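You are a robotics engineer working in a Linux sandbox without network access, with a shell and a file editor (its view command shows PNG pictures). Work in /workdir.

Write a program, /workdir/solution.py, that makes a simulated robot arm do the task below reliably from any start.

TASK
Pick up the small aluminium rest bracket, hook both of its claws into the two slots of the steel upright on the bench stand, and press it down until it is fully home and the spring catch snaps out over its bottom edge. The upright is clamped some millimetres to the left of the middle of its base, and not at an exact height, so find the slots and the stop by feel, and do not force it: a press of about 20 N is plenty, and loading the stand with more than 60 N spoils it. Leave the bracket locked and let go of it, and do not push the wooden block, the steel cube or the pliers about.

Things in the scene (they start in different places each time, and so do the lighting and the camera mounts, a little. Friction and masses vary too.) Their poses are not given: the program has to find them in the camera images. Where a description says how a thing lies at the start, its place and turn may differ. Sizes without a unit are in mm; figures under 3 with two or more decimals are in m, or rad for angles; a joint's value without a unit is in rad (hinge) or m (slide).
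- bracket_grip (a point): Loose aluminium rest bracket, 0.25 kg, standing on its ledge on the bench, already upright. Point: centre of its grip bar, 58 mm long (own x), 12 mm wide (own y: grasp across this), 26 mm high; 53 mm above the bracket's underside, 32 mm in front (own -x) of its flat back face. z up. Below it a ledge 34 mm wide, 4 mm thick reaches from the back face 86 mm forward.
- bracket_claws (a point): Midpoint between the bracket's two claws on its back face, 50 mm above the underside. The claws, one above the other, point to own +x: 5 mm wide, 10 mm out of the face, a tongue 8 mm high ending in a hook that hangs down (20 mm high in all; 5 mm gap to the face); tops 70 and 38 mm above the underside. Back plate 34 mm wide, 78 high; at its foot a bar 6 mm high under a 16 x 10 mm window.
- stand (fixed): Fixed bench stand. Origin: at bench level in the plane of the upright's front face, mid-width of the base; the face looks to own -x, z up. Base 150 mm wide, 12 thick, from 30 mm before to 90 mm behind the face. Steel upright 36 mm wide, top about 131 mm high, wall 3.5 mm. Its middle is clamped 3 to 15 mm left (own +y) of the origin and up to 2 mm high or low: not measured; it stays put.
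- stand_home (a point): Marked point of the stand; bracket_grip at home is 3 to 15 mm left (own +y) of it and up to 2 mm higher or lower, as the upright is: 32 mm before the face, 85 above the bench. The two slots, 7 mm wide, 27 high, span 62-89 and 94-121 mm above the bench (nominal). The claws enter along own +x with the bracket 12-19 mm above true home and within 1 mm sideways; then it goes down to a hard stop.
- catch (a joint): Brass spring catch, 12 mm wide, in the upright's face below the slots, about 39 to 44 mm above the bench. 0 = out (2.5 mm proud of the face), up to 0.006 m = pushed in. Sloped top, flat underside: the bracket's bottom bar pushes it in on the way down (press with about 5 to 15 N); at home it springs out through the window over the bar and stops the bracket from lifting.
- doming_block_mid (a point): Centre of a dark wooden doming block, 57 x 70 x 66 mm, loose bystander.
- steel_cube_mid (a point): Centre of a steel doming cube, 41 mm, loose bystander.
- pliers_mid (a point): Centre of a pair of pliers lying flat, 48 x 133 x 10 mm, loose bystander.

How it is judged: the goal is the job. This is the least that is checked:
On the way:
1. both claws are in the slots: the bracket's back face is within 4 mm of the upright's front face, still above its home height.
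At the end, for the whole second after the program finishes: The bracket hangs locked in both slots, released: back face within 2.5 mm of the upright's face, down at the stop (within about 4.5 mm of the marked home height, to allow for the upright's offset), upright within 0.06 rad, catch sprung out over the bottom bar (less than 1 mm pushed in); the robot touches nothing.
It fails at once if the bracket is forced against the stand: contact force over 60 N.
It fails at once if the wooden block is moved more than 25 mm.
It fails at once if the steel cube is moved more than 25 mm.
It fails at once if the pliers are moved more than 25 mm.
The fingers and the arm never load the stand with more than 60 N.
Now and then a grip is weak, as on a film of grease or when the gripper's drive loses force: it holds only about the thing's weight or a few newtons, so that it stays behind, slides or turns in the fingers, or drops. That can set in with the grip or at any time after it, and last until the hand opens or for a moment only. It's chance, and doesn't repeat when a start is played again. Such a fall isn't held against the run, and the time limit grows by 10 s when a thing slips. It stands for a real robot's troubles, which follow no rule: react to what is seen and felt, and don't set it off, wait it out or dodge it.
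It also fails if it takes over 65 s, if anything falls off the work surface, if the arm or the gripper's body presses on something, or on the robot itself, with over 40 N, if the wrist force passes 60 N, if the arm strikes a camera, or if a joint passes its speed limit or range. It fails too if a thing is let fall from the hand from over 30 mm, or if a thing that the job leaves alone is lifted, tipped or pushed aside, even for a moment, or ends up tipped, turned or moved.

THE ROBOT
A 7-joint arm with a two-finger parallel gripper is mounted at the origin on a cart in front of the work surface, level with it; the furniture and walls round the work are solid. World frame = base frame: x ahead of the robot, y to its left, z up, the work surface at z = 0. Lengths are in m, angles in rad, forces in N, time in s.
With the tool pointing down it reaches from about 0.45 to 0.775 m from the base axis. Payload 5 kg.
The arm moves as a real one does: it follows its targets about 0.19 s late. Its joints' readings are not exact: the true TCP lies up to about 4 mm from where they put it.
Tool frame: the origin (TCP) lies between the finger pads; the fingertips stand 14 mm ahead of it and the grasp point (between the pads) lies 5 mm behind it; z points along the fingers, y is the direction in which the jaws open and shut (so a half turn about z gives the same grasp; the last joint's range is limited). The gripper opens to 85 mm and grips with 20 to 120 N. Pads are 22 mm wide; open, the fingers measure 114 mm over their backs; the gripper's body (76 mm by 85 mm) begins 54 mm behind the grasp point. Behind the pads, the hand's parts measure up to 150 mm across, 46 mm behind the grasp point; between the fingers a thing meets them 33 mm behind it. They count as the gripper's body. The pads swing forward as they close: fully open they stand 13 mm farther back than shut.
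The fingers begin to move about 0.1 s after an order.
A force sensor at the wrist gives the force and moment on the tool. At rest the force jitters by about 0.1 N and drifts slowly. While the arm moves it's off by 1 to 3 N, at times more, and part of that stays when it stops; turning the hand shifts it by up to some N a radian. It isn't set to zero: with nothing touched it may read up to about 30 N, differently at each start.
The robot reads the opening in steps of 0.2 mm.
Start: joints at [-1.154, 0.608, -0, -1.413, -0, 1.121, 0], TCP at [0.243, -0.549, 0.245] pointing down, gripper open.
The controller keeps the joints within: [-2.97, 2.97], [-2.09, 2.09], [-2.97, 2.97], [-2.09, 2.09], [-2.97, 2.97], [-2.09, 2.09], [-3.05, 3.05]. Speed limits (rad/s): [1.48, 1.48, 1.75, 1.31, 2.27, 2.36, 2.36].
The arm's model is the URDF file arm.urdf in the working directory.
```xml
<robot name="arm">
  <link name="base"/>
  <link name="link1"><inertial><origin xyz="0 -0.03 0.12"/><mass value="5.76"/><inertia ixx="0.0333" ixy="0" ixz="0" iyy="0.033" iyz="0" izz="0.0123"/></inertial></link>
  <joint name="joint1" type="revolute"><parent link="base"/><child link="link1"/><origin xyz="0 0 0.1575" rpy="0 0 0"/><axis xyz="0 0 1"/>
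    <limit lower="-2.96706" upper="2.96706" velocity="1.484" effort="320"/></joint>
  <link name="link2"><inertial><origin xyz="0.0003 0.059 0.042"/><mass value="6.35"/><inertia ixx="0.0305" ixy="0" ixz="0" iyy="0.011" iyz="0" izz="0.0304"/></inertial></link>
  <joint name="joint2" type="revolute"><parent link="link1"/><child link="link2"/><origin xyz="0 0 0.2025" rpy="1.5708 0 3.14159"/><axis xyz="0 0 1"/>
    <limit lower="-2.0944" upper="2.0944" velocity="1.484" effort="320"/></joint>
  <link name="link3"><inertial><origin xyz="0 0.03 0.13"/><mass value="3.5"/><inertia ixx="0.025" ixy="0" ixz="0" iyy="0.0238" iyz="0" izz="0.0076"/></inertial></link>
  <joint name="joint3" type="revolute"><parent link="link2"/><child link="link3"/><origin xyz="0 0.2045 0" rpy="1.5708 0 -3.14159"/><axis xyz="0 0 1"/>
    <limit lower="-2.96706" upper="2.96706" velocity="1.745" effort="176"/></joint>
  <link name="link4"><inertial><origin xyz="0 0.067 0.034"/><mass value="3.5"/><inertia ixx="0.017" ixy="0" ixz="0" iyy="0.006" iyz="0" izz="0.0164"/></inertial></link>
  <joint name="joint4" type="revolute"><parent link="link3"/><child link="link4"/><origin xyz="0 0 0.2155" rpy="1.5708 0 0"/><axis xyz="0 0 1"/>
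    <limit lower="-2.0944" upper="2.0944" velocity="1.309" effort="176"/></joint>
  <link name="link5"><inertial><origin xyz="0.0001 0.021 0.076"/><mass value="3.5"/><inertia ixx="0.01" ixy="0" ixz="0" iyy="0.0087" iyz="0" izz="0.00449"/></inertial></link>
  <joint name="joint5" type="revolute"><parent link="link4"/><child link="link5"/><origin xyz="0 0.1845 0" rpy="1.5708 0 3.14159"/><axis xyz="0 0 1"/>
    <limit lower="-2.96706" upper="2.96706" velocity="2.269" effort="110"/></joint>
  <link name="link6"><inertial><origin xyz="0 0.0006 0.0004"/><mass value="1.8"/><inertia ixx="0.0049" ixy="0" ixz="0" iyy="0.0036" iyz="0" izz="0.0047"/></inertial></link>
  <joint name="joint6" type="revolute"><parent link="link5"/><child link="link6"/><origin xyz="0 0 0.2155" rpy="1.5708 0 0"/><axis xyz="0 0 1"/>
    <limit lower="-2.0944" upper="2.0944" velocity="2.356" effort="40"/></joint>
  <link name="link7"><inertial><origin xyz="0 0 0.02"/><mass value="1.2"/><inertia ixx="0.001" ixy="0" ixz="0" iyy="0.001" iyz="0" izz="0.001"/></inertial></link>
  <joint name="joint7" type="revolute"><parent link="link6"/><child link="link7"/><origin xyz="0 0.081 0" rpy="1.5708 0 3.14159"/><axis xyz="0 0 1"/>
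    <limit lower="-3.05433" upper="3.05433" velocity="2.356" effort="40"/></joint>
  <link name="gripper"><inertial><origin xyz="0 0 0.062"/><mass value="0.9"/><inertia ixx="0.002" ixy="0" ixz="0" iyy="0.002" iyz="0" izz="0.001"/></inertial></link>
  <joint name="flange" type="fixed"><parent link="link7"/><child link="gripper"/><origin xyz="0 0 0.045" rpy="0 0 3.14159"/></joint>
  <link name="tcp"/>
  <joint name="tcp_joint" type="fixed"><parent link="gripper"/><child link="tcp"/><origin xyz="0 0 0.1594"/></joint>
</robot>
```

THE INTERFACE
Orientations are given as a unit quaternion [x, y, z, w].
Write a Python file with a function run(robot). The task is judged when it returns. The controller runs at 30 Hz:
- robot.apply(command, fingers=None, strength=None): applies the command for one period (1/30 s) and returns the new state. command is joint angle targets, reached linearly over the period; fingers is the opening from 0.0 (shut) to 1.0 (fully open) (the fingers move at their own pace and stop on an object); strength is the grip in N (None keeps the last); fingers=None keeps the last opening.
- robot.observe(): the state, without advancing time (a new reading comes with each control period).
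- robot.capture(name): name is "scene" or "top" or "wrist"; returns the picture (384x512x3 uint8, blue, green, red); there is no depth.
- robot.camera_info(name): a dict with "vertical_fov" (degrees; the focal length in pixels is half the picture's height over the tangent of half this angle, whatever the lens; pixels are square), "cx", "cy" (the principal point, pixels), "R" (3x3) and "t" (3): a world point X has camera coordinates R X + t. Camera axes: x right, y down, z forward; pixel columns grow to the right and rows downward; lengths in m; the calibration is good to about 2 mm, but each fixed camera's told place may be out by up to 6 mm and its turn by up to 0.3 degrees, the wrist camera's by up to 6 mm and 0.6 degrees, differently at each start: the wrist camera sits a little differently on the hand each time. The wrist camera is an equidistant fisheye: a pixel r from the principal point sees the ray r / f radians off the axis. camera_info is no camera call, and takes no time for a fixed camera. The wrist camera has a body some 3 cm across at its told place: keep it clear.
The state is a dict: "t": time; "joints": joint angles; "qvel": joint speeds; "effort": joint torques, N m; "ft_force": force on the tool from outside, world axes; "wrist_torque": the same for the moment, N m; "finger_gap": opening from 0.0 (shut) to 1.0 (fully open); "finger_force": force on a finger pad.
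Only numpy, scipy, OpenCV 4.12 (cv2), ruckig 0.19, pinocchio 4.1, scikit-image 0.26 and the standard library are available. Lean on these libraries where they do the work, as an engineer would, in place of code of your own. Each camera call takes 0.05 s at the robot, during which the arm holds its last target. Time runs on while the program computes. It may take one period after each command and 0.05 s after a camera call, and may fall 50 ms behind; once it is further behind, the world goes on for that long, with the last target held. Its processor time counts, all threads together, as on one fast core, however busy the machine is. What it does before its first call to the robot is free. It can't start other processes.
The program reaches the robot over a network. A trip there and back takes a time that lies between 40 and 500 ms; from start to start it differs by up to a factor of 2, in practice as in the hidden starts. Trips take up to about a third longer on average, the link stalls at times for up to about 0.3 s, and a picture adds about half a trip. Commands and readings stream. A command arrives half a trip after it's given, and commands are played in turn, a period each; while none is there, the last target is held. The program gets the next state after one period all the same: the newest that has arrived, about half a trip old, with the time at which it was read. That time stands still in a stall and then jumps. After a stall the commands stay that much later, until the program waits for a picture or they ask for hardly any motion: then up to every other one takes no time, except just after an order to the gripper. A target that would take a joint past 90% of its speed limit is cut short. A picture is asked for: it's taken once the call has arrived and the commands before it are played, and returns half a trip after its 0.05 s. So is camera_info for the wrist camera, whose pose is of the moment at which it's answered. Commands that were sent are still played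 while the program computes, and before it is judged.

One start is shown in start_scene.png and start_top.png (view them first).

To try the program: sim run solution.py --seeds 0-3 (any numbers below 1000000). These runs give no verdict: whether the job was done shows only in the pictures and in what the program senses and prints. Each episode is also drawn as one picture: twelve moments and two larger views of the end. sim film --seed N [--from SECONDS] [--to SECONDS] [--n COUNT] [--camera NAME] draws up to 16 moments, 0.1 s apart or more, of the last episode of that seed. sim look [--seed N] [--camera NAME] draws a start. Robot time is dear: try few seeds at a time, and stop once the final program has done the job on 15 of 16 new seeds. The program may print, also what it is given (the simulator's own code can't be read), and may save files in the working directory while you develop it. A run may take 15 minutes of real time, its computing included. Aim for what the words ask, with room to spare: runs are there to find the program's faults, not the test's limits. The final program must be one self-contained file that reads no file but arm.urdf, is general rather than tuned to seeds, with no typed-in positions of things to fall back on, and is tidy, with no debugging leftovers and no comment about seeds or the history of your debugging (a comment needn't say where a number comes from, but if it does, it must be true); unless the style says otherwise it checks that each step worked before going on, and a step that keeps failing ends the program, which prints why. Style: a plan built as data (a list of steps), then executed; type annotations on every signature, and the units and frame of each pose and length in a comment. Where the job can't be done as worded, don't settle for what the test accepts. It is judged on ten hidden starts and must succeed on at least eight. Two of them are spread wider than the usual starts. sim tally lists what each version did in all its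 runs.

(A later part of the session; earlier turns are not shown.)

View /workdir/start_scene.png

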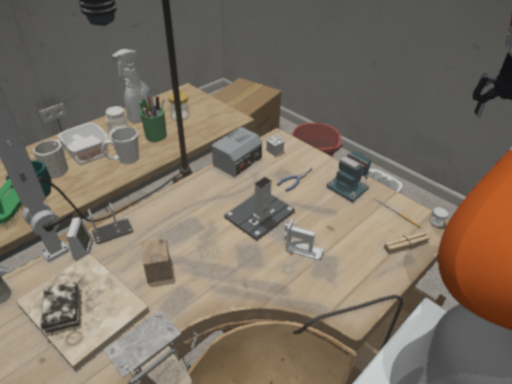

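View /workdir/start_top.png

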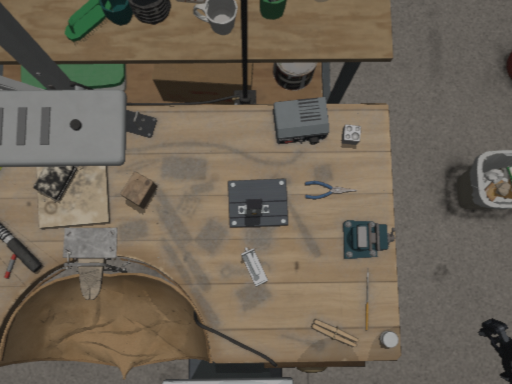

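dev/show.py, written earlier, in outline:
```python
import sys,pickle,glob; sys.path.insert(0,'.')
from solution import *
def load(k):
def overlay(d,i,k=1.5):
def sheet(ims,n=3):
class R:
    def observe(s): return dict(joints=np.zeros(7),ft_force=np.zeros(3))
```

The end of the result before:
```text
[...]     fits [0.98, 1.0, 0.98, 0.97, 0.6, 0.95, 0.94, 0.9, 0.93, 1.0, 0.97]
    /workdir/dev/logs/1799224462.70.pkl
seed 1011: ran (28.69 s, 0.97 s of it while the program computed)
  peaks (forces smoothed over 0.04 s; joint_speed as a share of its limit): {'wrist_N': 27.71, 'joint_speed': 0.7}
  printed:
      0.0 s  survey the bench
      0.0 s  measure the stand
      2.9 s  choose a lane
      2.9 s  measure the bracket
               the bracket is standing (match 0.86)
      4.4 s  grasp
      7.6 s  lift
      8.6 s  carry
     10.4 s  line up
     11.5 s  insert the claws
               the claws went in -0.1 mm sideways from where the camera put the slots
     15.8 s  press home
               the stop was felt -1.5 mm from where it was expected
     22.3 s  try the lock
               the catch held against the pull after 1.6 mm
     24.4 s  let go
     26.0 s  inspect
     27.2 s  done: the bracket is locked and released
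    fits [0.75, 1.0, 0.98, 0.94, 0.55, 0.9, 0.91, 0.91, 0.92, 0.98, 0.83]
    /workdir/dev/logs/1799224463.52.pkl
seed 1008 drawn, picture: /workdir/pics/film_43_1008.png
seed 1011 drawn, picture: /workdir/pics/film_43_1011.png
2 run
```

```bash
cd /workdir && md5sum solution.py && sim run solution.py --seeds 2000-2003 2>&1 | tee dev/final_d.txt | grep -v " s  \(survey\|measure the stand\|choose\|lift\|carry\|line\|let go\|inspect\|try\)"
```

```text
3b68be1b5d0959e5db52a4e0a657de89  solution.py
seed 2000: ran (43.18 s, 0.92 s of it while the program computed)
  peaks (forces smoothed over 0.04 s; joint_speed as a share of its limit): {'wrist_N': 23.8, 'joint_speed': 0.7}
  printed:
      2.9 s  measure the bracket
               the bracket is standing (match 0.81)
      4.5 s  grasp
     11.1 s  insert the claws
               failed: the grip has weakened to 90 N
     18.6 s  measure the bracket
               the bracket is standing (match 0.74)
     19.8 s  grasp
     25.9 s  insert the claws
               the claws went in +0.0 mm sideways from where the camera put the slots
     30.7 s  press home
               the stop was felt -0.9 mm from where it was expected
               the catch held against the pull after 1.7 mm
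     41.7 s  done: the bracket is locked and released
seed 2001: ran (27.48 s, 0.61 s of it while the program computed)
  peaks (forces smoothed over 0.04 s; joint_speed as a share of its limit): {'wrist_N': 25.13, 'joint_speed': 0.7}
  printed:
      2.8 s  measure the bracket
               the bracket is standing (match 0.84)
      4.2 s  grasp
     10.8 s  insert the claws
               the claws went in +0.1 mm sideways from where the camera put the slots
     15.8 s  press home
               the stop was felt -1.0 mm from where it was expected
               the catch held against the pull after 1.8 mm
     26.0 s  done: the bracket is locked and released
seed 2002: ran (31.31 s, 0.64 s of it while the program computed)
  peaks (forces smoothed over 0.04 s; joint_speed as a share of its limit): {'wrist_N': 22.43, 'joint_speed': 0.7}
  printed:
      4.7 s  measure the bracket
               the bracket is standing (match 0.86)
      6.4 s  grasp
     14.1 s  insert the claws
               the claws went in -0.1 mm sideways from where the camera put the slots
     18.2 s  press home
               the stop was felt -1.9 mm from where it was expected
               the catch held against the pull after 1.7 mm
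     29.8 s  done: the bracket is locked and released
seed 2003: ran (28.34 s, 0.62 s of it while the program computed)
  peaks (forces smoothed over 0.04 s; joint_speed as a share of its limit): {'wrist_N': 23.49, 'joint_speed': 0.7}
  printed:
      2.8 s  measure the bracket
               the bracket is standing (match 0.84)
      4.5 s  grasp
     11.5 s  insert the claws
               the claws went in +0.1 mm sideways from where the camera put the slots
     15.8 s  press home
               the stop was felt -1.6 mm from where it was expected
               the catch held against the pull after 1.6 mm
     26.9 s  done: the bracket is locked and released
seed 2000 drawn, picture: /workdir/pics/film_47_2000.png
seed 2001 drawn, picture: /workdir/pics/film_47_2001.png
seed 2002 drawn, picture: /workdir/pics/film_47_2002.png
seed 2003 drawn, picture: /workdir/pics/film_47_2003.png
4 run
```

```bash
cd /workdir && sim run solution.py --seeds 2004-2007 2>&1 | tee dev/final_e.txt | grep -v " s  \(survey\|measure the stand\|choose\|lift\|carry\|line\|let go\|inspect\|try\)"
```

```text
seed 2004: ran (30.26 s, 0.77 s of it while the program computed)
  peaks (forces smoothed over 0.04 s; joint_speed as a share of its limit): {'wrist_N': 21.44, 'joint_speed': 0.7}
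  printed:
      3.2 s  measure the bracket
               the bracket is standing (match 0.89)
      5.2 s  grasp
     12.3 s  insert the claws
               the claws went in +0.0 mm sideways from where the camera put the slots
     17.0 s  press home
               the stop was felt -1.8 mm from where it was expected
               the catch held against the pull after 1.7 mm
     28.8 s  done: the bracket is locked and released
seed 2005: ran (33.78 s, 0.88 s of it while the program computed)
  peaks (forces smoothed over 0.04 s; joint_speed as a share of its limit): {'wrist_N': 22.77, 'joint_speed': 0.7}
  printed:
      3.1 s  measure the bracket
               the bracket is standing (match 0.90)
      4.9 s  grasp
               failed: the grip has weakened to 21 N
      9.1 s  measure the bracket
               the bracket is standing (match 0.92)
     10.3 s  grasp
     16.7 s  insert the claws
               the claws went in +0.0 mm sideways from where the camera put the slots
     20.9 s  press home
               the stop was felt -1.4 mm from where it was expected
               the catch held against the pull after 1.7 mm
     32.3 s  done: the bracket is locked and released
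seed 2006: ran (31.36 s, 0.74 s of it while the program computed)
  peaks (forces smoothed over 0.04 s; joint_speed as a share of its limit): {'wrist_N': 21.44, 'joint_speed': 0.7}
  printed:
      3.1 s  measure the bracket
               the bracket is standing (match 0.87)
      5.3 s  grasp
     13.2 s  insert the claws
               the claws went in +0.2 mm sideways from where the camera put the slots
     18.9 s  press home
               the stop was felt +1.6 mm from where it was expected
               the catch held against the pull after 1.6 mm
     29.9 s  done: the bracket is locked and released
seed 2007: ran (28.34 s, 0.74 s of it while the program computed)
  peaks (forces smoothed over 0.04 s; joint_speed as a share of its limit): {'wrist_N': 25.76, 'joint_speed': 0.7}
  printed:
      3.0 s  measure the bracket
               the bracket is standing (match 0.83)
      4.4 s  grasp
     11.2 s  insert the claws
               the claws went in +0.0 mm sideways from where the camera put the slots
     15.8 s  press home
               the stop was felt -0.8 mm from where it was expected
               the catch held against the pull after 1.6 mm
     26.9 s  done: the bracket is locked and released
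seed 2004 drawn, picture: /workdir/pics/film_51_2004.png
seed 2005 drawn, picture: /workdir/pics/film_51_2005.png
seed 2006 drawn, picture: /workdir/pics/film_51_2006.png
seed 2007 drawn, picture: /workdir/pics/film_51_2007.png
4 run
```

```bash
cd /workdir && sim run solution.py --seeds 2008-2011 2>&1 | tee dev/final_f.txt | grep -v " s  \(survey\|measure the stand\|choose\|lift\|carry\|line\|let go\|inspect\|try\)"
```

```text
seed 2008: ran (29.42 s, 0.6 s of it while the program computed)
  peaks (forces smoothed over 0.04 s; joint_speed as a share of its limit): {'wrist_N': 20.34, 'joint_speed': 0.7}
  printed:
      2.9 s  measure the bracket
               the bracket is standing (match 0.91)
      5.1 s  grasp
     12.4 s  insert the claws
               the claws went in -0.1 mm sideways from where the camera put the slots
     17.0 s  press home
               the stop was felt +0.4 mm from where it was expected
               the catch held against the pull after 1.6 mm
     28.0 s  done: the bracket is locked and released
seed 2009: ran (6.98 s, 0.61 s of it while the program computed)
  peaks (forces smoothed over 0.04 s; joint_speed as a share of its limit): {'wrist_N': 6.69, 'joint_speed': 0.7}
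  printed:
               failed: the wooden block stands where the bracket has to go
               failed: the wooden block stands where the bracket has to go
               failed: the wooden block stands where the bracket has to go
               failed: the wooden block stands where the bracket has to go
      5.5 s  gave up: 'choose a lane' failed 4 times: the wooden block stands where the bracket has to go
seed 2010: ran (29.74 s, 0.62 s of it while the program computed)
  peaks (forces smoothed over 0.04 s; joint_speed as a share of its limit): {'wrist_N': 21.55, 'joint_speed': 0.69}
  printed:
      3.1 s  measure the bracket
               the bracket is standing (match 0.82)
      5.1 s  grasp
     12.1 s  insert the claws
               the claws went in -0.0 mm sideways from where the camera put the slots
     16.6 s  press home
               the stop was felt -0.7 mm from where it was expected
               the catch held against the pull after 1.6 mm
     28.2 s  done: the bracket is locked and released
seed 2011: ran (27.93 s, 0.62 s of it while the program computed)
  peaks (forces smoothed over 0.04 s; joint_speed as a share of its limit): {'wrist_N': 23.25, 'joint_speed': 0.7}
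  printed:
      2.9 s  measure the bracket
               the bracket is standing (match 0.83)
      4.5 s  grasp
     11.5 s  insert the claws
               the claws went in -0.1 mm sideways from where the camera put the slots
     15.6 s  press home
               the stop was felt -1.9 mm from where it was expected
               the catch held against the pull after 1.7 mm
     26.5 s  done: the bracket is locked and released
seed 2008 drawn, picture: /workdir/pics/film_55_2008.png
seed 2009 drawn, picture: /workdir/pics/film_55_2009.png
seed 2010 drawn, picture: /workdir/pics/film_55_2010.png
seed 2011 drawn, picture: /workdir/pics/film_55_2011.png
4 run
```

View /workdir/pics/film_55_2009.png

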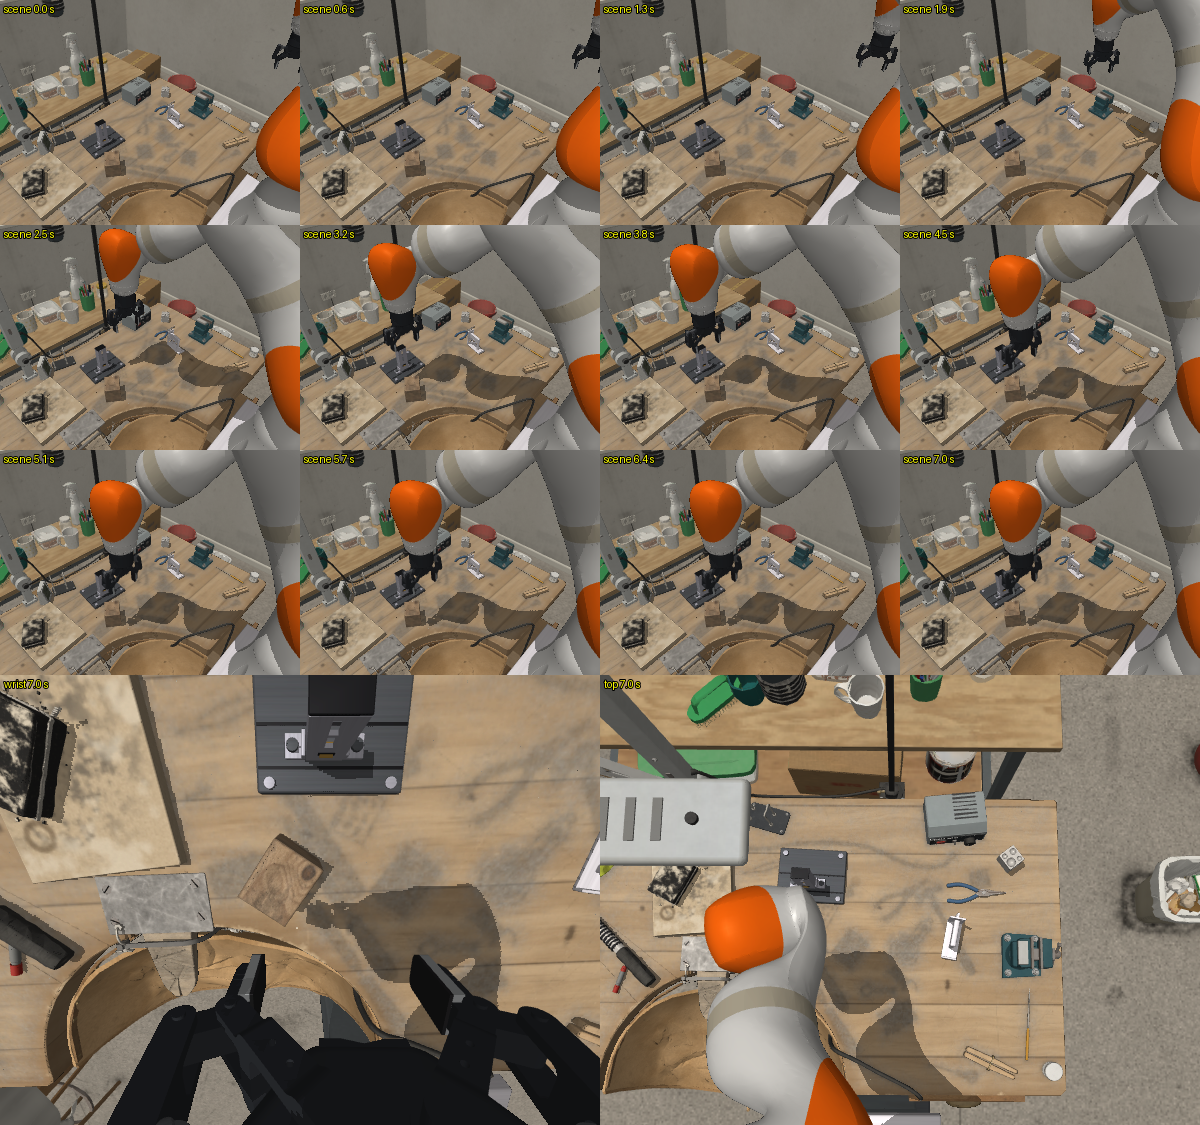

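```bash
cd /workdir && sim run dev/rec.py --seeds 2009 2>&1 | tail -5; cat > dev/t18.py <<'E'
import sys; sys.path.insert(0,'dev')
from show import *
np.set_printoptions(suppress=True,precision=1,linewidth=170)
d=load(-1); J=d['job']; B=inv(J['upright'])@J['block']
print(coordinates(B)*[1e3,1e3,1e3,57.3,57.3,57.3])
print(transform(B,BLOCK[0])[::2,:2]*1e3)
i=len(d['pics'])-1; o=overlay(d,i,3)
arm=Arm(R()); cam=arm.forward(d['pics'][i][2]['joints'])@J['mount']; v=WristView(d['pics'][i][1],dict(d['marks'])['wrist'],None)
for gap,col in ((0,(0,0,255)),(10,(255,0,0))):
    pts=np.array([[-86,-17,66],[-86,17,66],[0,17,66],[0,-17,66]])*MM-[gap*MM,0,0]
    pts=np.vstack([np.linspace(a,b,20) for a,b in zip(pts,np.roll(pts,-1,0))])
    cv2.polylines(o,[np.int32((v.pixels(transform(inv(cam)@J['upright'],pts))+.5)*3)],True,col,1)
cv2.imwrite('m.png',o[:800,300:1200])
E
python dev/t18.py
```

View /workdir/m.png

```text
      5.6 s  gave up: 'choose a lane' failed 4 times: the wooden block stands where the bracket has to go
    fits [0.94, 1.0, 0.99, 0.52, 0.55, 0.58, 0.52]
    /workdir/dev/logs/1799224842.31.pkl
seed 2009 drawn, picture: /workdir/pics/film_56_2009.png
1 run
[-118.    42.4    0.8   -0.     0.    52.1]
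[[-107.9   -1.6]
 [-163.1   41.4]
 [ -72.9   43.4]
 [-128.2   86.4]]
```

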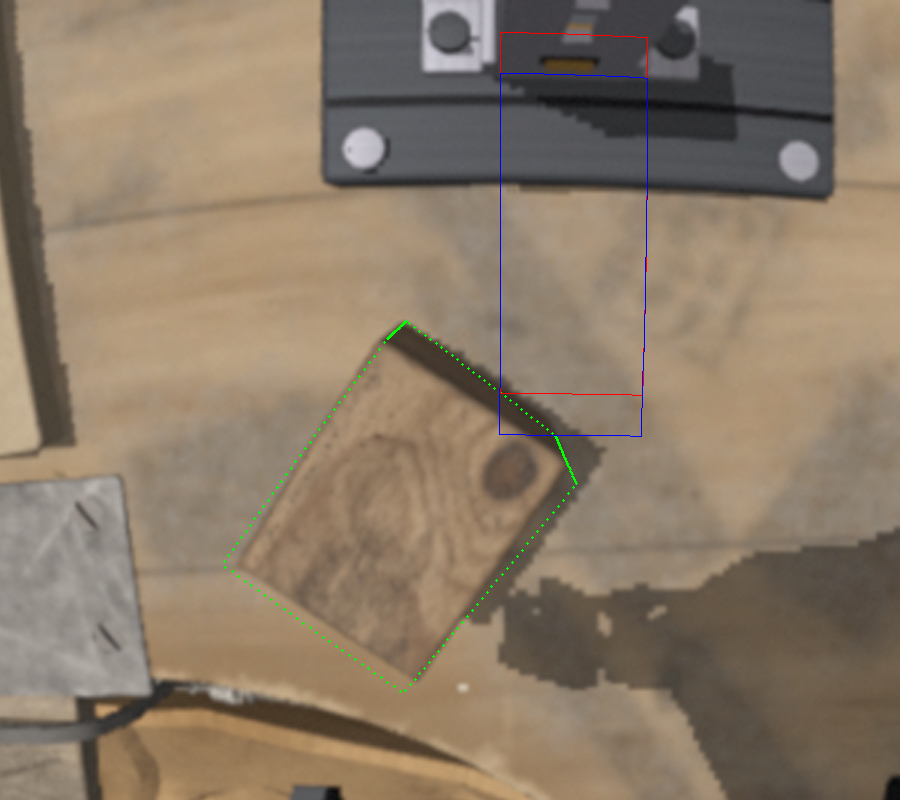

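```bash
cd /workdir && ls dev/top | head -5; ls dev/top | wc -l; cat dev/t9.py | head -50; echo ----; cat dev/t10.py | head -40
```

```text
0.png
1.png
10.png
100.png
101.png
160
from show import *
np.set_printoptions(suppress=True,precision=1)
ims=[]
for k in sys.argv[1:]:
    d=load(k); U=d['job']['upright']; print((transform(inv(U)@d['job']['block'],BLOCK[0])[::2,:2]*1e3))
    ims+=[overlay(d,1,1.6),overlay(d,2,1.6)]
sheet(ims,2)
----
from show import *
def ray(i,p):
    f=192/np.tan(np.radians(i['vertical_fov'])/2); d=i['R'].T@np.array([(p[0]-i['cx'])/f,(p[1]-i['cy'])/f,1]); return -i['R'].T@i['t'],d/np.linalg.norm(d)
def tri(rs):
    A=sum(np.eye(3)-np.outer(d,d) for o,d in rs); return np.linalg.solve(A,sum((np.eye(3)-np.outer(d,d))@o for o,d in rs))
o,v,l=pickle.load(open('dev/ex0.pkl','rb')); tp=o['top'][0][112:142,70:102]
rs=[];seen=set()
for f in sorted(glob.glob('dev/logs/*.pkl')):
    d=pickle.load(open(f,'rb')); i=dict(d['marks'])['top']; k=round(i['t'][0],4)
    if k in seen: continue
    seen.add(k); m=cv2.matchTemplate(d['pics'][0][1][60:200,20:150],tp,cv2.TM_CCOEFF_NORMED); y,x=np.unravel_index(m.argmax(),m.shape); rs.append(ray(i,(x+20+15.5,y+60+14.5)))
print(len(rs),'lamp knob',tri(rs))
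P=tri(rs); oo,dd=ray(o['top'][1],(136,165)); print('near corner',oo+dd*(P[2]-oo[2])/dd[2])
print('motor',tri([ray(o['top'][1],(165,8)),ray(o['scene'][1],(73,16))]))
```

```bash
cd /workdir && sim run dev/rec.py --seeds 65,108,118 2>&1 | grep -E "^seed|gave up|done|pkl"; cat > dev/t18.py <<'E'
import sys; sys.path.insert(0,'dev')
from show import *
np.set_printoptions(suppress=True,precision=1,linewidth=170)
ims=[]
for k in (-3,-2,-1):
    d=load(k); J=d['job']; B=inv(J['upright'])@J['block']
    print(len(d['log']),transform(B,BLOCK[0])[::2,:2].ravel()*1e3)
    i=min(len(d['pics'])-1,2); o=overlay(d,i,3)
    arm=Arm(R()); cam=arm.forward(d['pics'][i][2]['joints'])@J['mount']; v=WristView(d['pics'][i][1],dict(d['marks'])['wrist'],None)
    for gap,col in ((0,(0,0,255)),(10,(255,0,0))):
        pts=np.array([[-86,-17,66],[-86,17,66],[0,17,66],[0,-17,66]])*MM-[gap*MM,0,0]
        pts=np.vstack([np.linspace(a,b,20) for a,b in zip(pts,np.roll(pts,-1,0))])
        cv2.polylines(o,[np.int32((v.pixels(transform(inv(cam)@J['upright'],pts))+.5)*3)],True,col,1)
    ims.append(o[:800,450:1100])
sheet(ims)
E
python dev/t18.py
```

View /workdir/m.png

```text
seed 65: ran (7.01 s, 0.98 s of it while the program computed)
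      5.5 s  gave up: 'choose a lane' failed 4 times: the wooden block stands where the bracket has to go
    /workdir/dev/logs/1799224893.97.pkl
seed 108: ran (7.13 s, 1.0 s of it while the program computed)
      5.6 s  gave up: 'choose a lane' failed 4 times: the wooden block stands where the bracket has to go
    /workdir/dev/logs/1799224894.33.pkl
seed 118: ran (7.29 s, 0.99 s of it while the program computed)
      5.7 s  gave up: 'choose a lane' failed 4 times: the wooden block stands where the bracket has to go
    /workdir/dev/logs/1799224895.03.pkl
seed 65 drawn, picture: /workdir/pics/film_59_65.png
seed 108 drawn, picture: /workdir/pics/film_59_108.png
seed 118 drawn, picture: /workdir/pics/film_59_118.png
118 [ -93.3   -3.  -152.    35.   -62.3   44.8 -121.1   82.8]
119 [-114.   -12.  -150.6   47.6  -65.4   17.8 -102.    77.5]
120 [-101.3  -22.5 -167.4    0.5  -82.6   31.4 -148.7   54.4]
```

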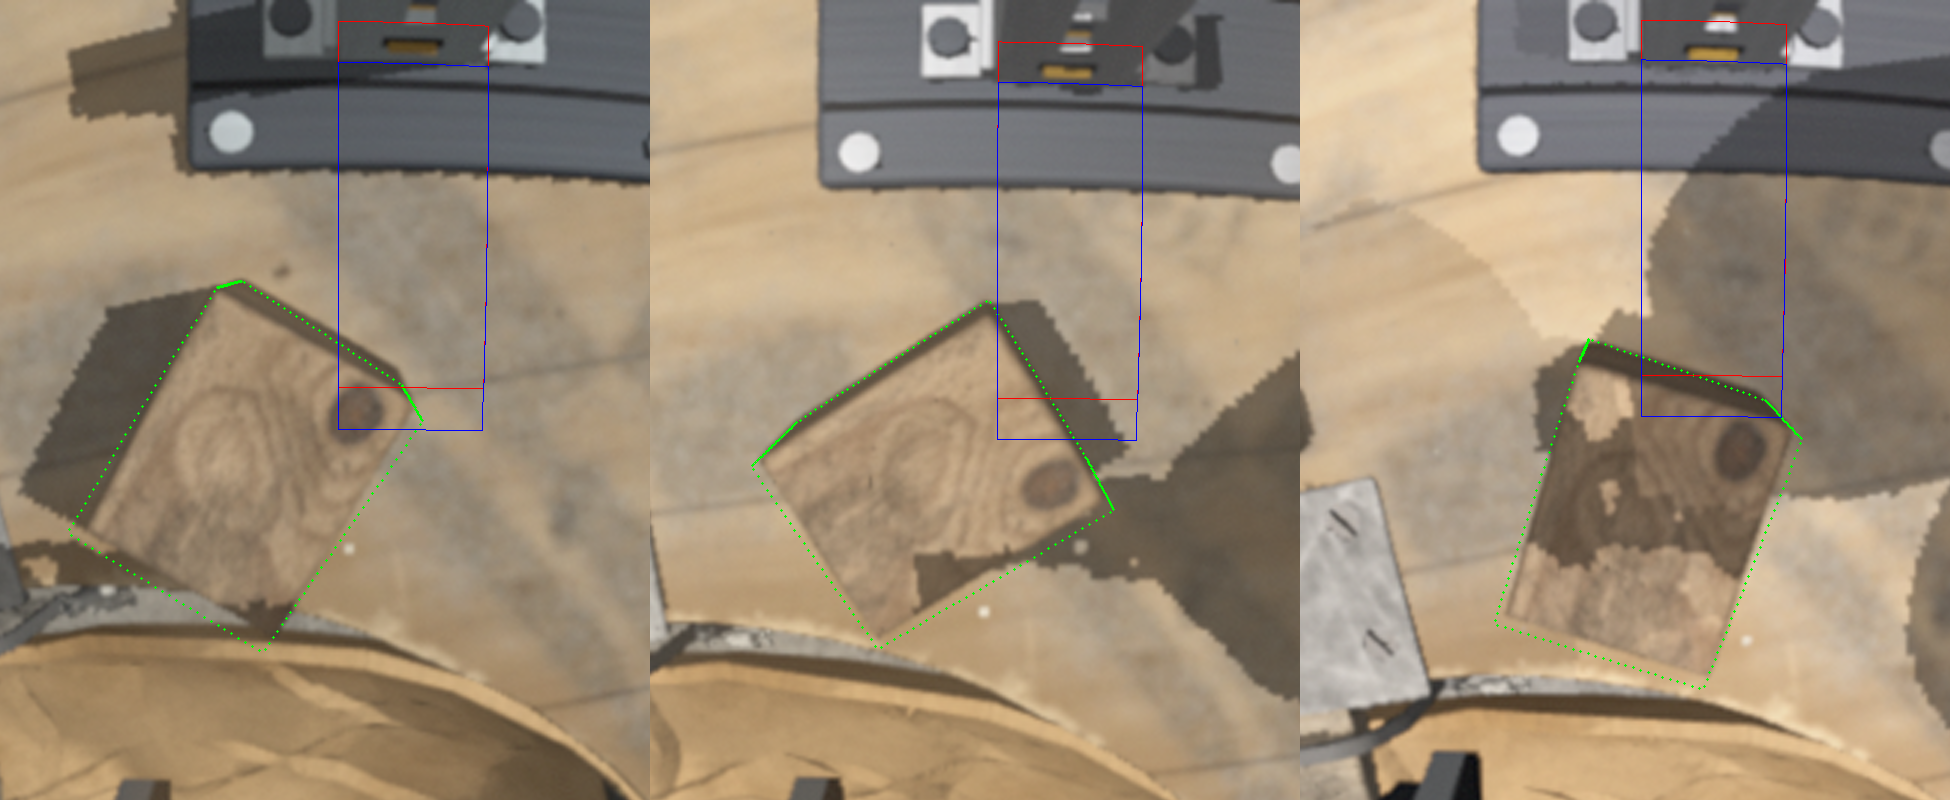

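```bash
cd /workdir && sim run solution.py --seeds 2012-2015 2>&1 | tee dev/final_g.txt | grep -v " s  \(survey\|measure the stand\|choose\|lift\|carry\|line\|let go\|inspect\|try\)"; md5sum solution.py; sim tally | tail -8
```

```text
seed 2012: ran (35.51 s, 0.74 s of it while the program computed)
  peaks (forces smoothed over 0.04 s; joint_speed as a share of its limit): {'wrist_N': 24.17, 'joint_speed': 0.7}
  printed:
      3.0 s  measure the bracket
               the bracket is standing (match 0.95)
      4.8 s  grasp
               failed: the grip has weakened to 40 N
      9.3 s  measure the bracket
               the bracket is standing (match 0.95)
     10.5 s  grasp
     18.0 s  insert the claws
               the claws went in -0.0 mm sideways from where the camera put the slots
     22.8 s  press home
               the stop was felt +0.6 mm from where it was expected
               the catch held against the pull after 1.6 mm
     34.0 s  done: the bracket is locked and released
seed 2013: ran (29.15 s, 0.68 s of it while the program computed)
  peaks (forces smoothed over 0.04 s; joint_speed as a share of its limit): {'wrist_N': 26.33, 'joint_speed': 0.7}
  printed:
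      3.2 s  measure the bracket
               the bracket is standing (match 0.83)
      4.6 s  grasp
     12.2 s  insert the claws
               the claws went in +0.0 mm sideways from where the camera put the slots
     16.6 s  press home
               the stop was felt -1.2 mm from where it was expected
               the catch held against the pull after 1.7 mm
     27.7 s  done: the bracket is locked and released
seed 2014: ran (32.57 s, 0.72 s of it while the program computed)
  peaks (forces smoothed over 0.04 s; joint_speed as a share of its limit): {'wrist_N': 24.36, 'joint_speed': 0.7}
  printed:
      2.9 s  measure the bracket
               the bracket is standing (match 0.90)
      4.7 s  grasp
               failed: the grip has weakened to 30 N
      8.9 s  measure the bracket
               the bracket is standing (match 0.77)
     10.1 s  grasp
     16.8 s  insert the claws
               the claws went in -0.0 mm sideways from where the camera put the slots
     21.1 s  press home
               the stop was felt +0.6 mm from where it was expected
               the catch held against the pull after 1.7 mm
     31.1 s  done: the bracket is locked and released
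seed 2015: ran (28.14 s, 0.68 s of it while the program computed)
  peaks (forces smoothed over 0.04 s; joint_speed as a share of its limit): {'wrist_N': 23.7, 'joint_speed': 0.7}
  printed:
      3.0 s  measure the bracket
               the bracket is standing (match 0.85)
      4.6 s  grasp
     11.5 s  insert the claws
               the claws went in +0.0 mm sideways from where the camera put the slots
     15.9 s  press home
               the stop was felt -1.3 mm from where it was expected
               the catch held against the pull after 1.7 mm
     26.7 s  done: the bracket is locked and released
seed 2012 drawn, picture: /workdir/pics/film_63_2012.png
seed 2013 drawn, picture: /workdir/pics/film_63_2013.png
seed 2014 drawn, picture: /workdir/pics/film_63_2014.png
seed 2015 drawn, picture: /workdir/pics/film_63_2015.png
4 run
3b68be1b5d0959e5db52a4e0a657de89  solution.py
version 13, dev/e2.py: 1 runs, on seeds 8; peak wrist force 24 N, highest fall 0 mm, largest shift of a thing to be left alone 0 mm
version 14, dev/i_flip.py: 1 runs, on seeds 68; peak wrist force 25 N, highest fall 0 mm, largest shift of a thing to be left alone 0 mm
version 15, dev/i_lost.py: 1 runs, on seeds 81; peak wrist force 21 N, highest fall 0 mm, largest shift of a thing to be left alone 0 mm
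version 16, dev/i_bias.py: 1 runs, on seeds 30; peak wrist force 21 N, highest fall 0 mm, largest shift of a thing to be left alone 0 mm
version 17, dev/i_jam.py: 1 runs, on seeds 60; peak wrist force 24 N, highest fall 1 mm, largest shift of a thing to be left alone 0 mm
version 18, solution.py: 12 runs, on seeds 1000-1011; peak wrist force 27 N, highest fall 0 mm, largest shift of a thing to be left alone 0 mm
version 19, dev/rec.py: 8 runs, on seeds 65,108,118,1008,1011,2009; peak wrist force 28 N, highest fall 0 mm, largest shift of a thing to be left alone 0 mm
version 20, solution.py as it stands: 16 runs, on seeds 2000-2015; peak wrist force 26 N, highest fall 0 mm, largest shift of a thing to be left alone 0 mm
```

```bash
cd /workdir && python - <<'E'
import cv2,glob,numpy as np
ims=[]
for s in range(2000,2016):
    f=sorted(glob.glob(f'pics/film_*_{s}.png'))[0]; im=cv2.imread(f)[675:1010,130:490].copy()
    cv2.putText(im,str(s),(5,25),0,.8,(0,255,255),2); ims.append(im)
cv2.imwrite('dev/ends.png',np.vstack([np.hstack(ims[i:i+4]) for i in range(0,16,4)]))
E
rm -f m.png; grep -h "wrist_N\|ran (" dev/final_[d-g].txt | grep -o "ran ([0-9.]*" | tr '\n' ' '; grep -n -i "seed\|debug" solution.py
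```

View /workdir/dev/ends.png

```text
ran (43.18 ran (27.48 ran (31.31 ran (28.34 ran (30.26 ran (33.78 ran (31.36 ran (28.34 ran (29.42 ran (6.98 ran (29.74 ran (27.93 ran (35.51 ran (29.15 ran (32.57 ran (28.14
```

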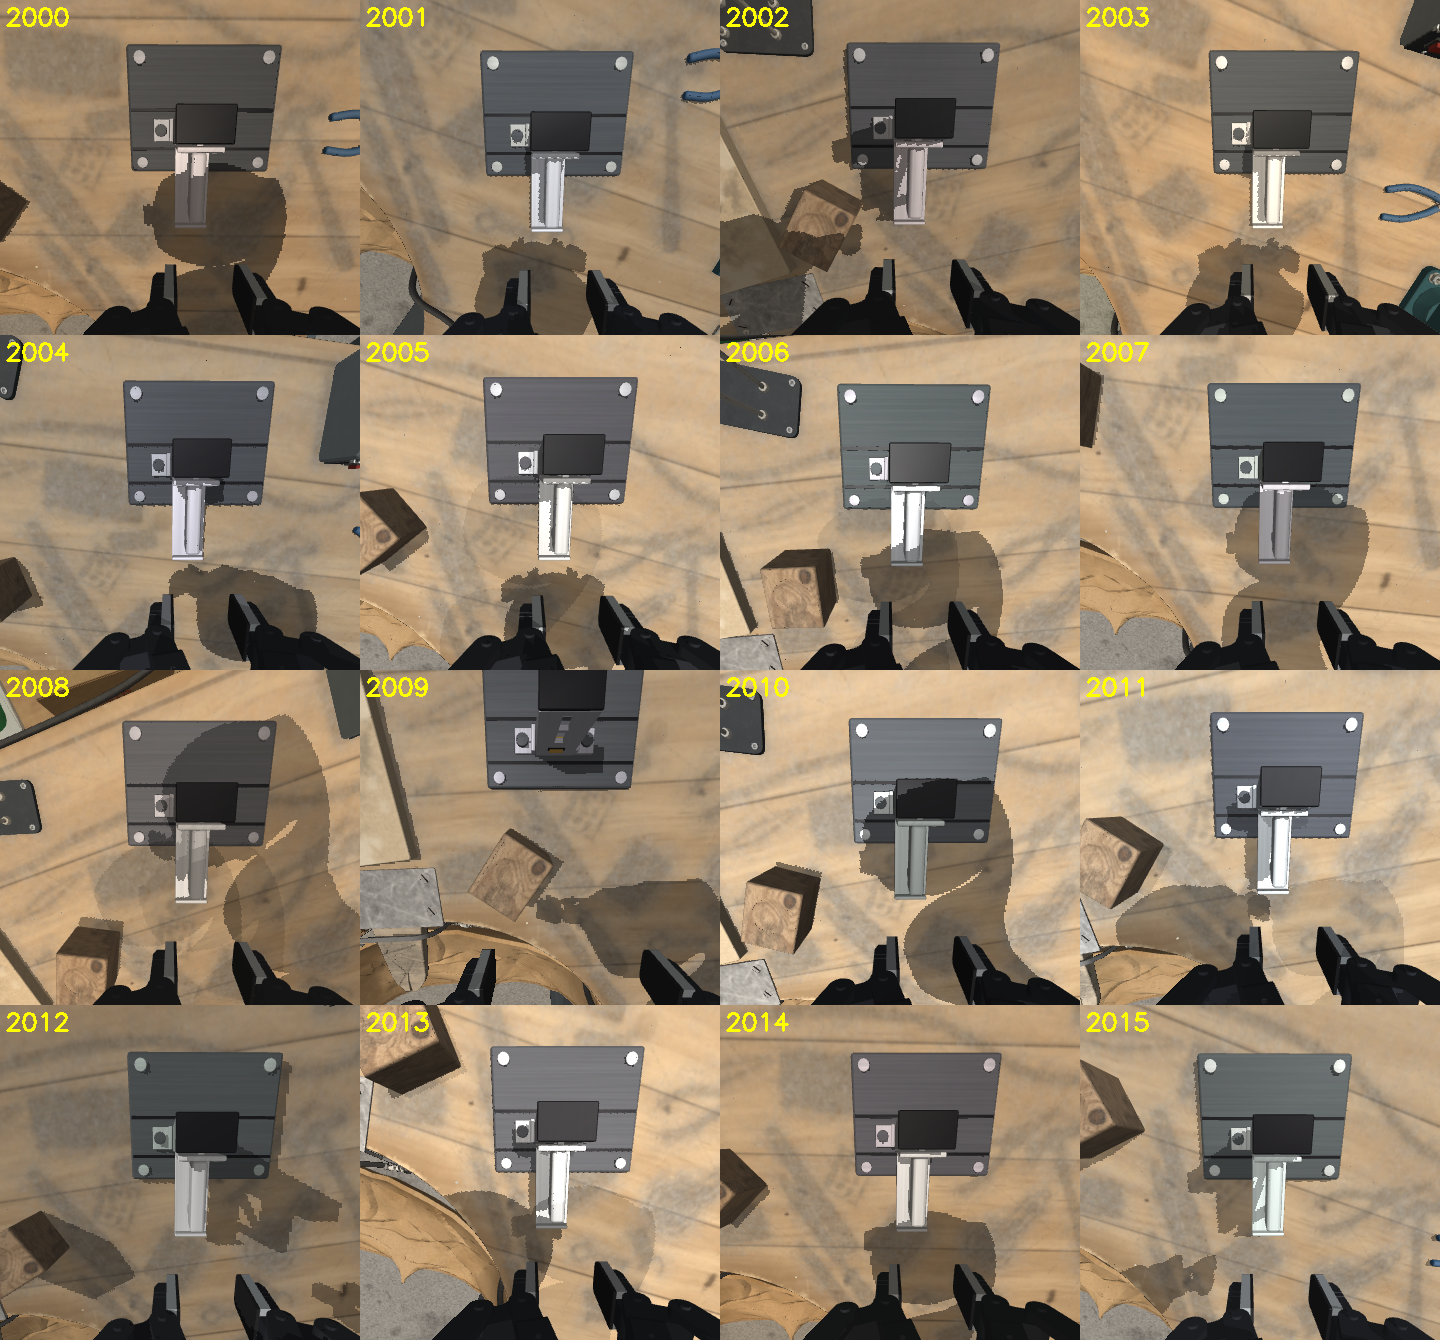

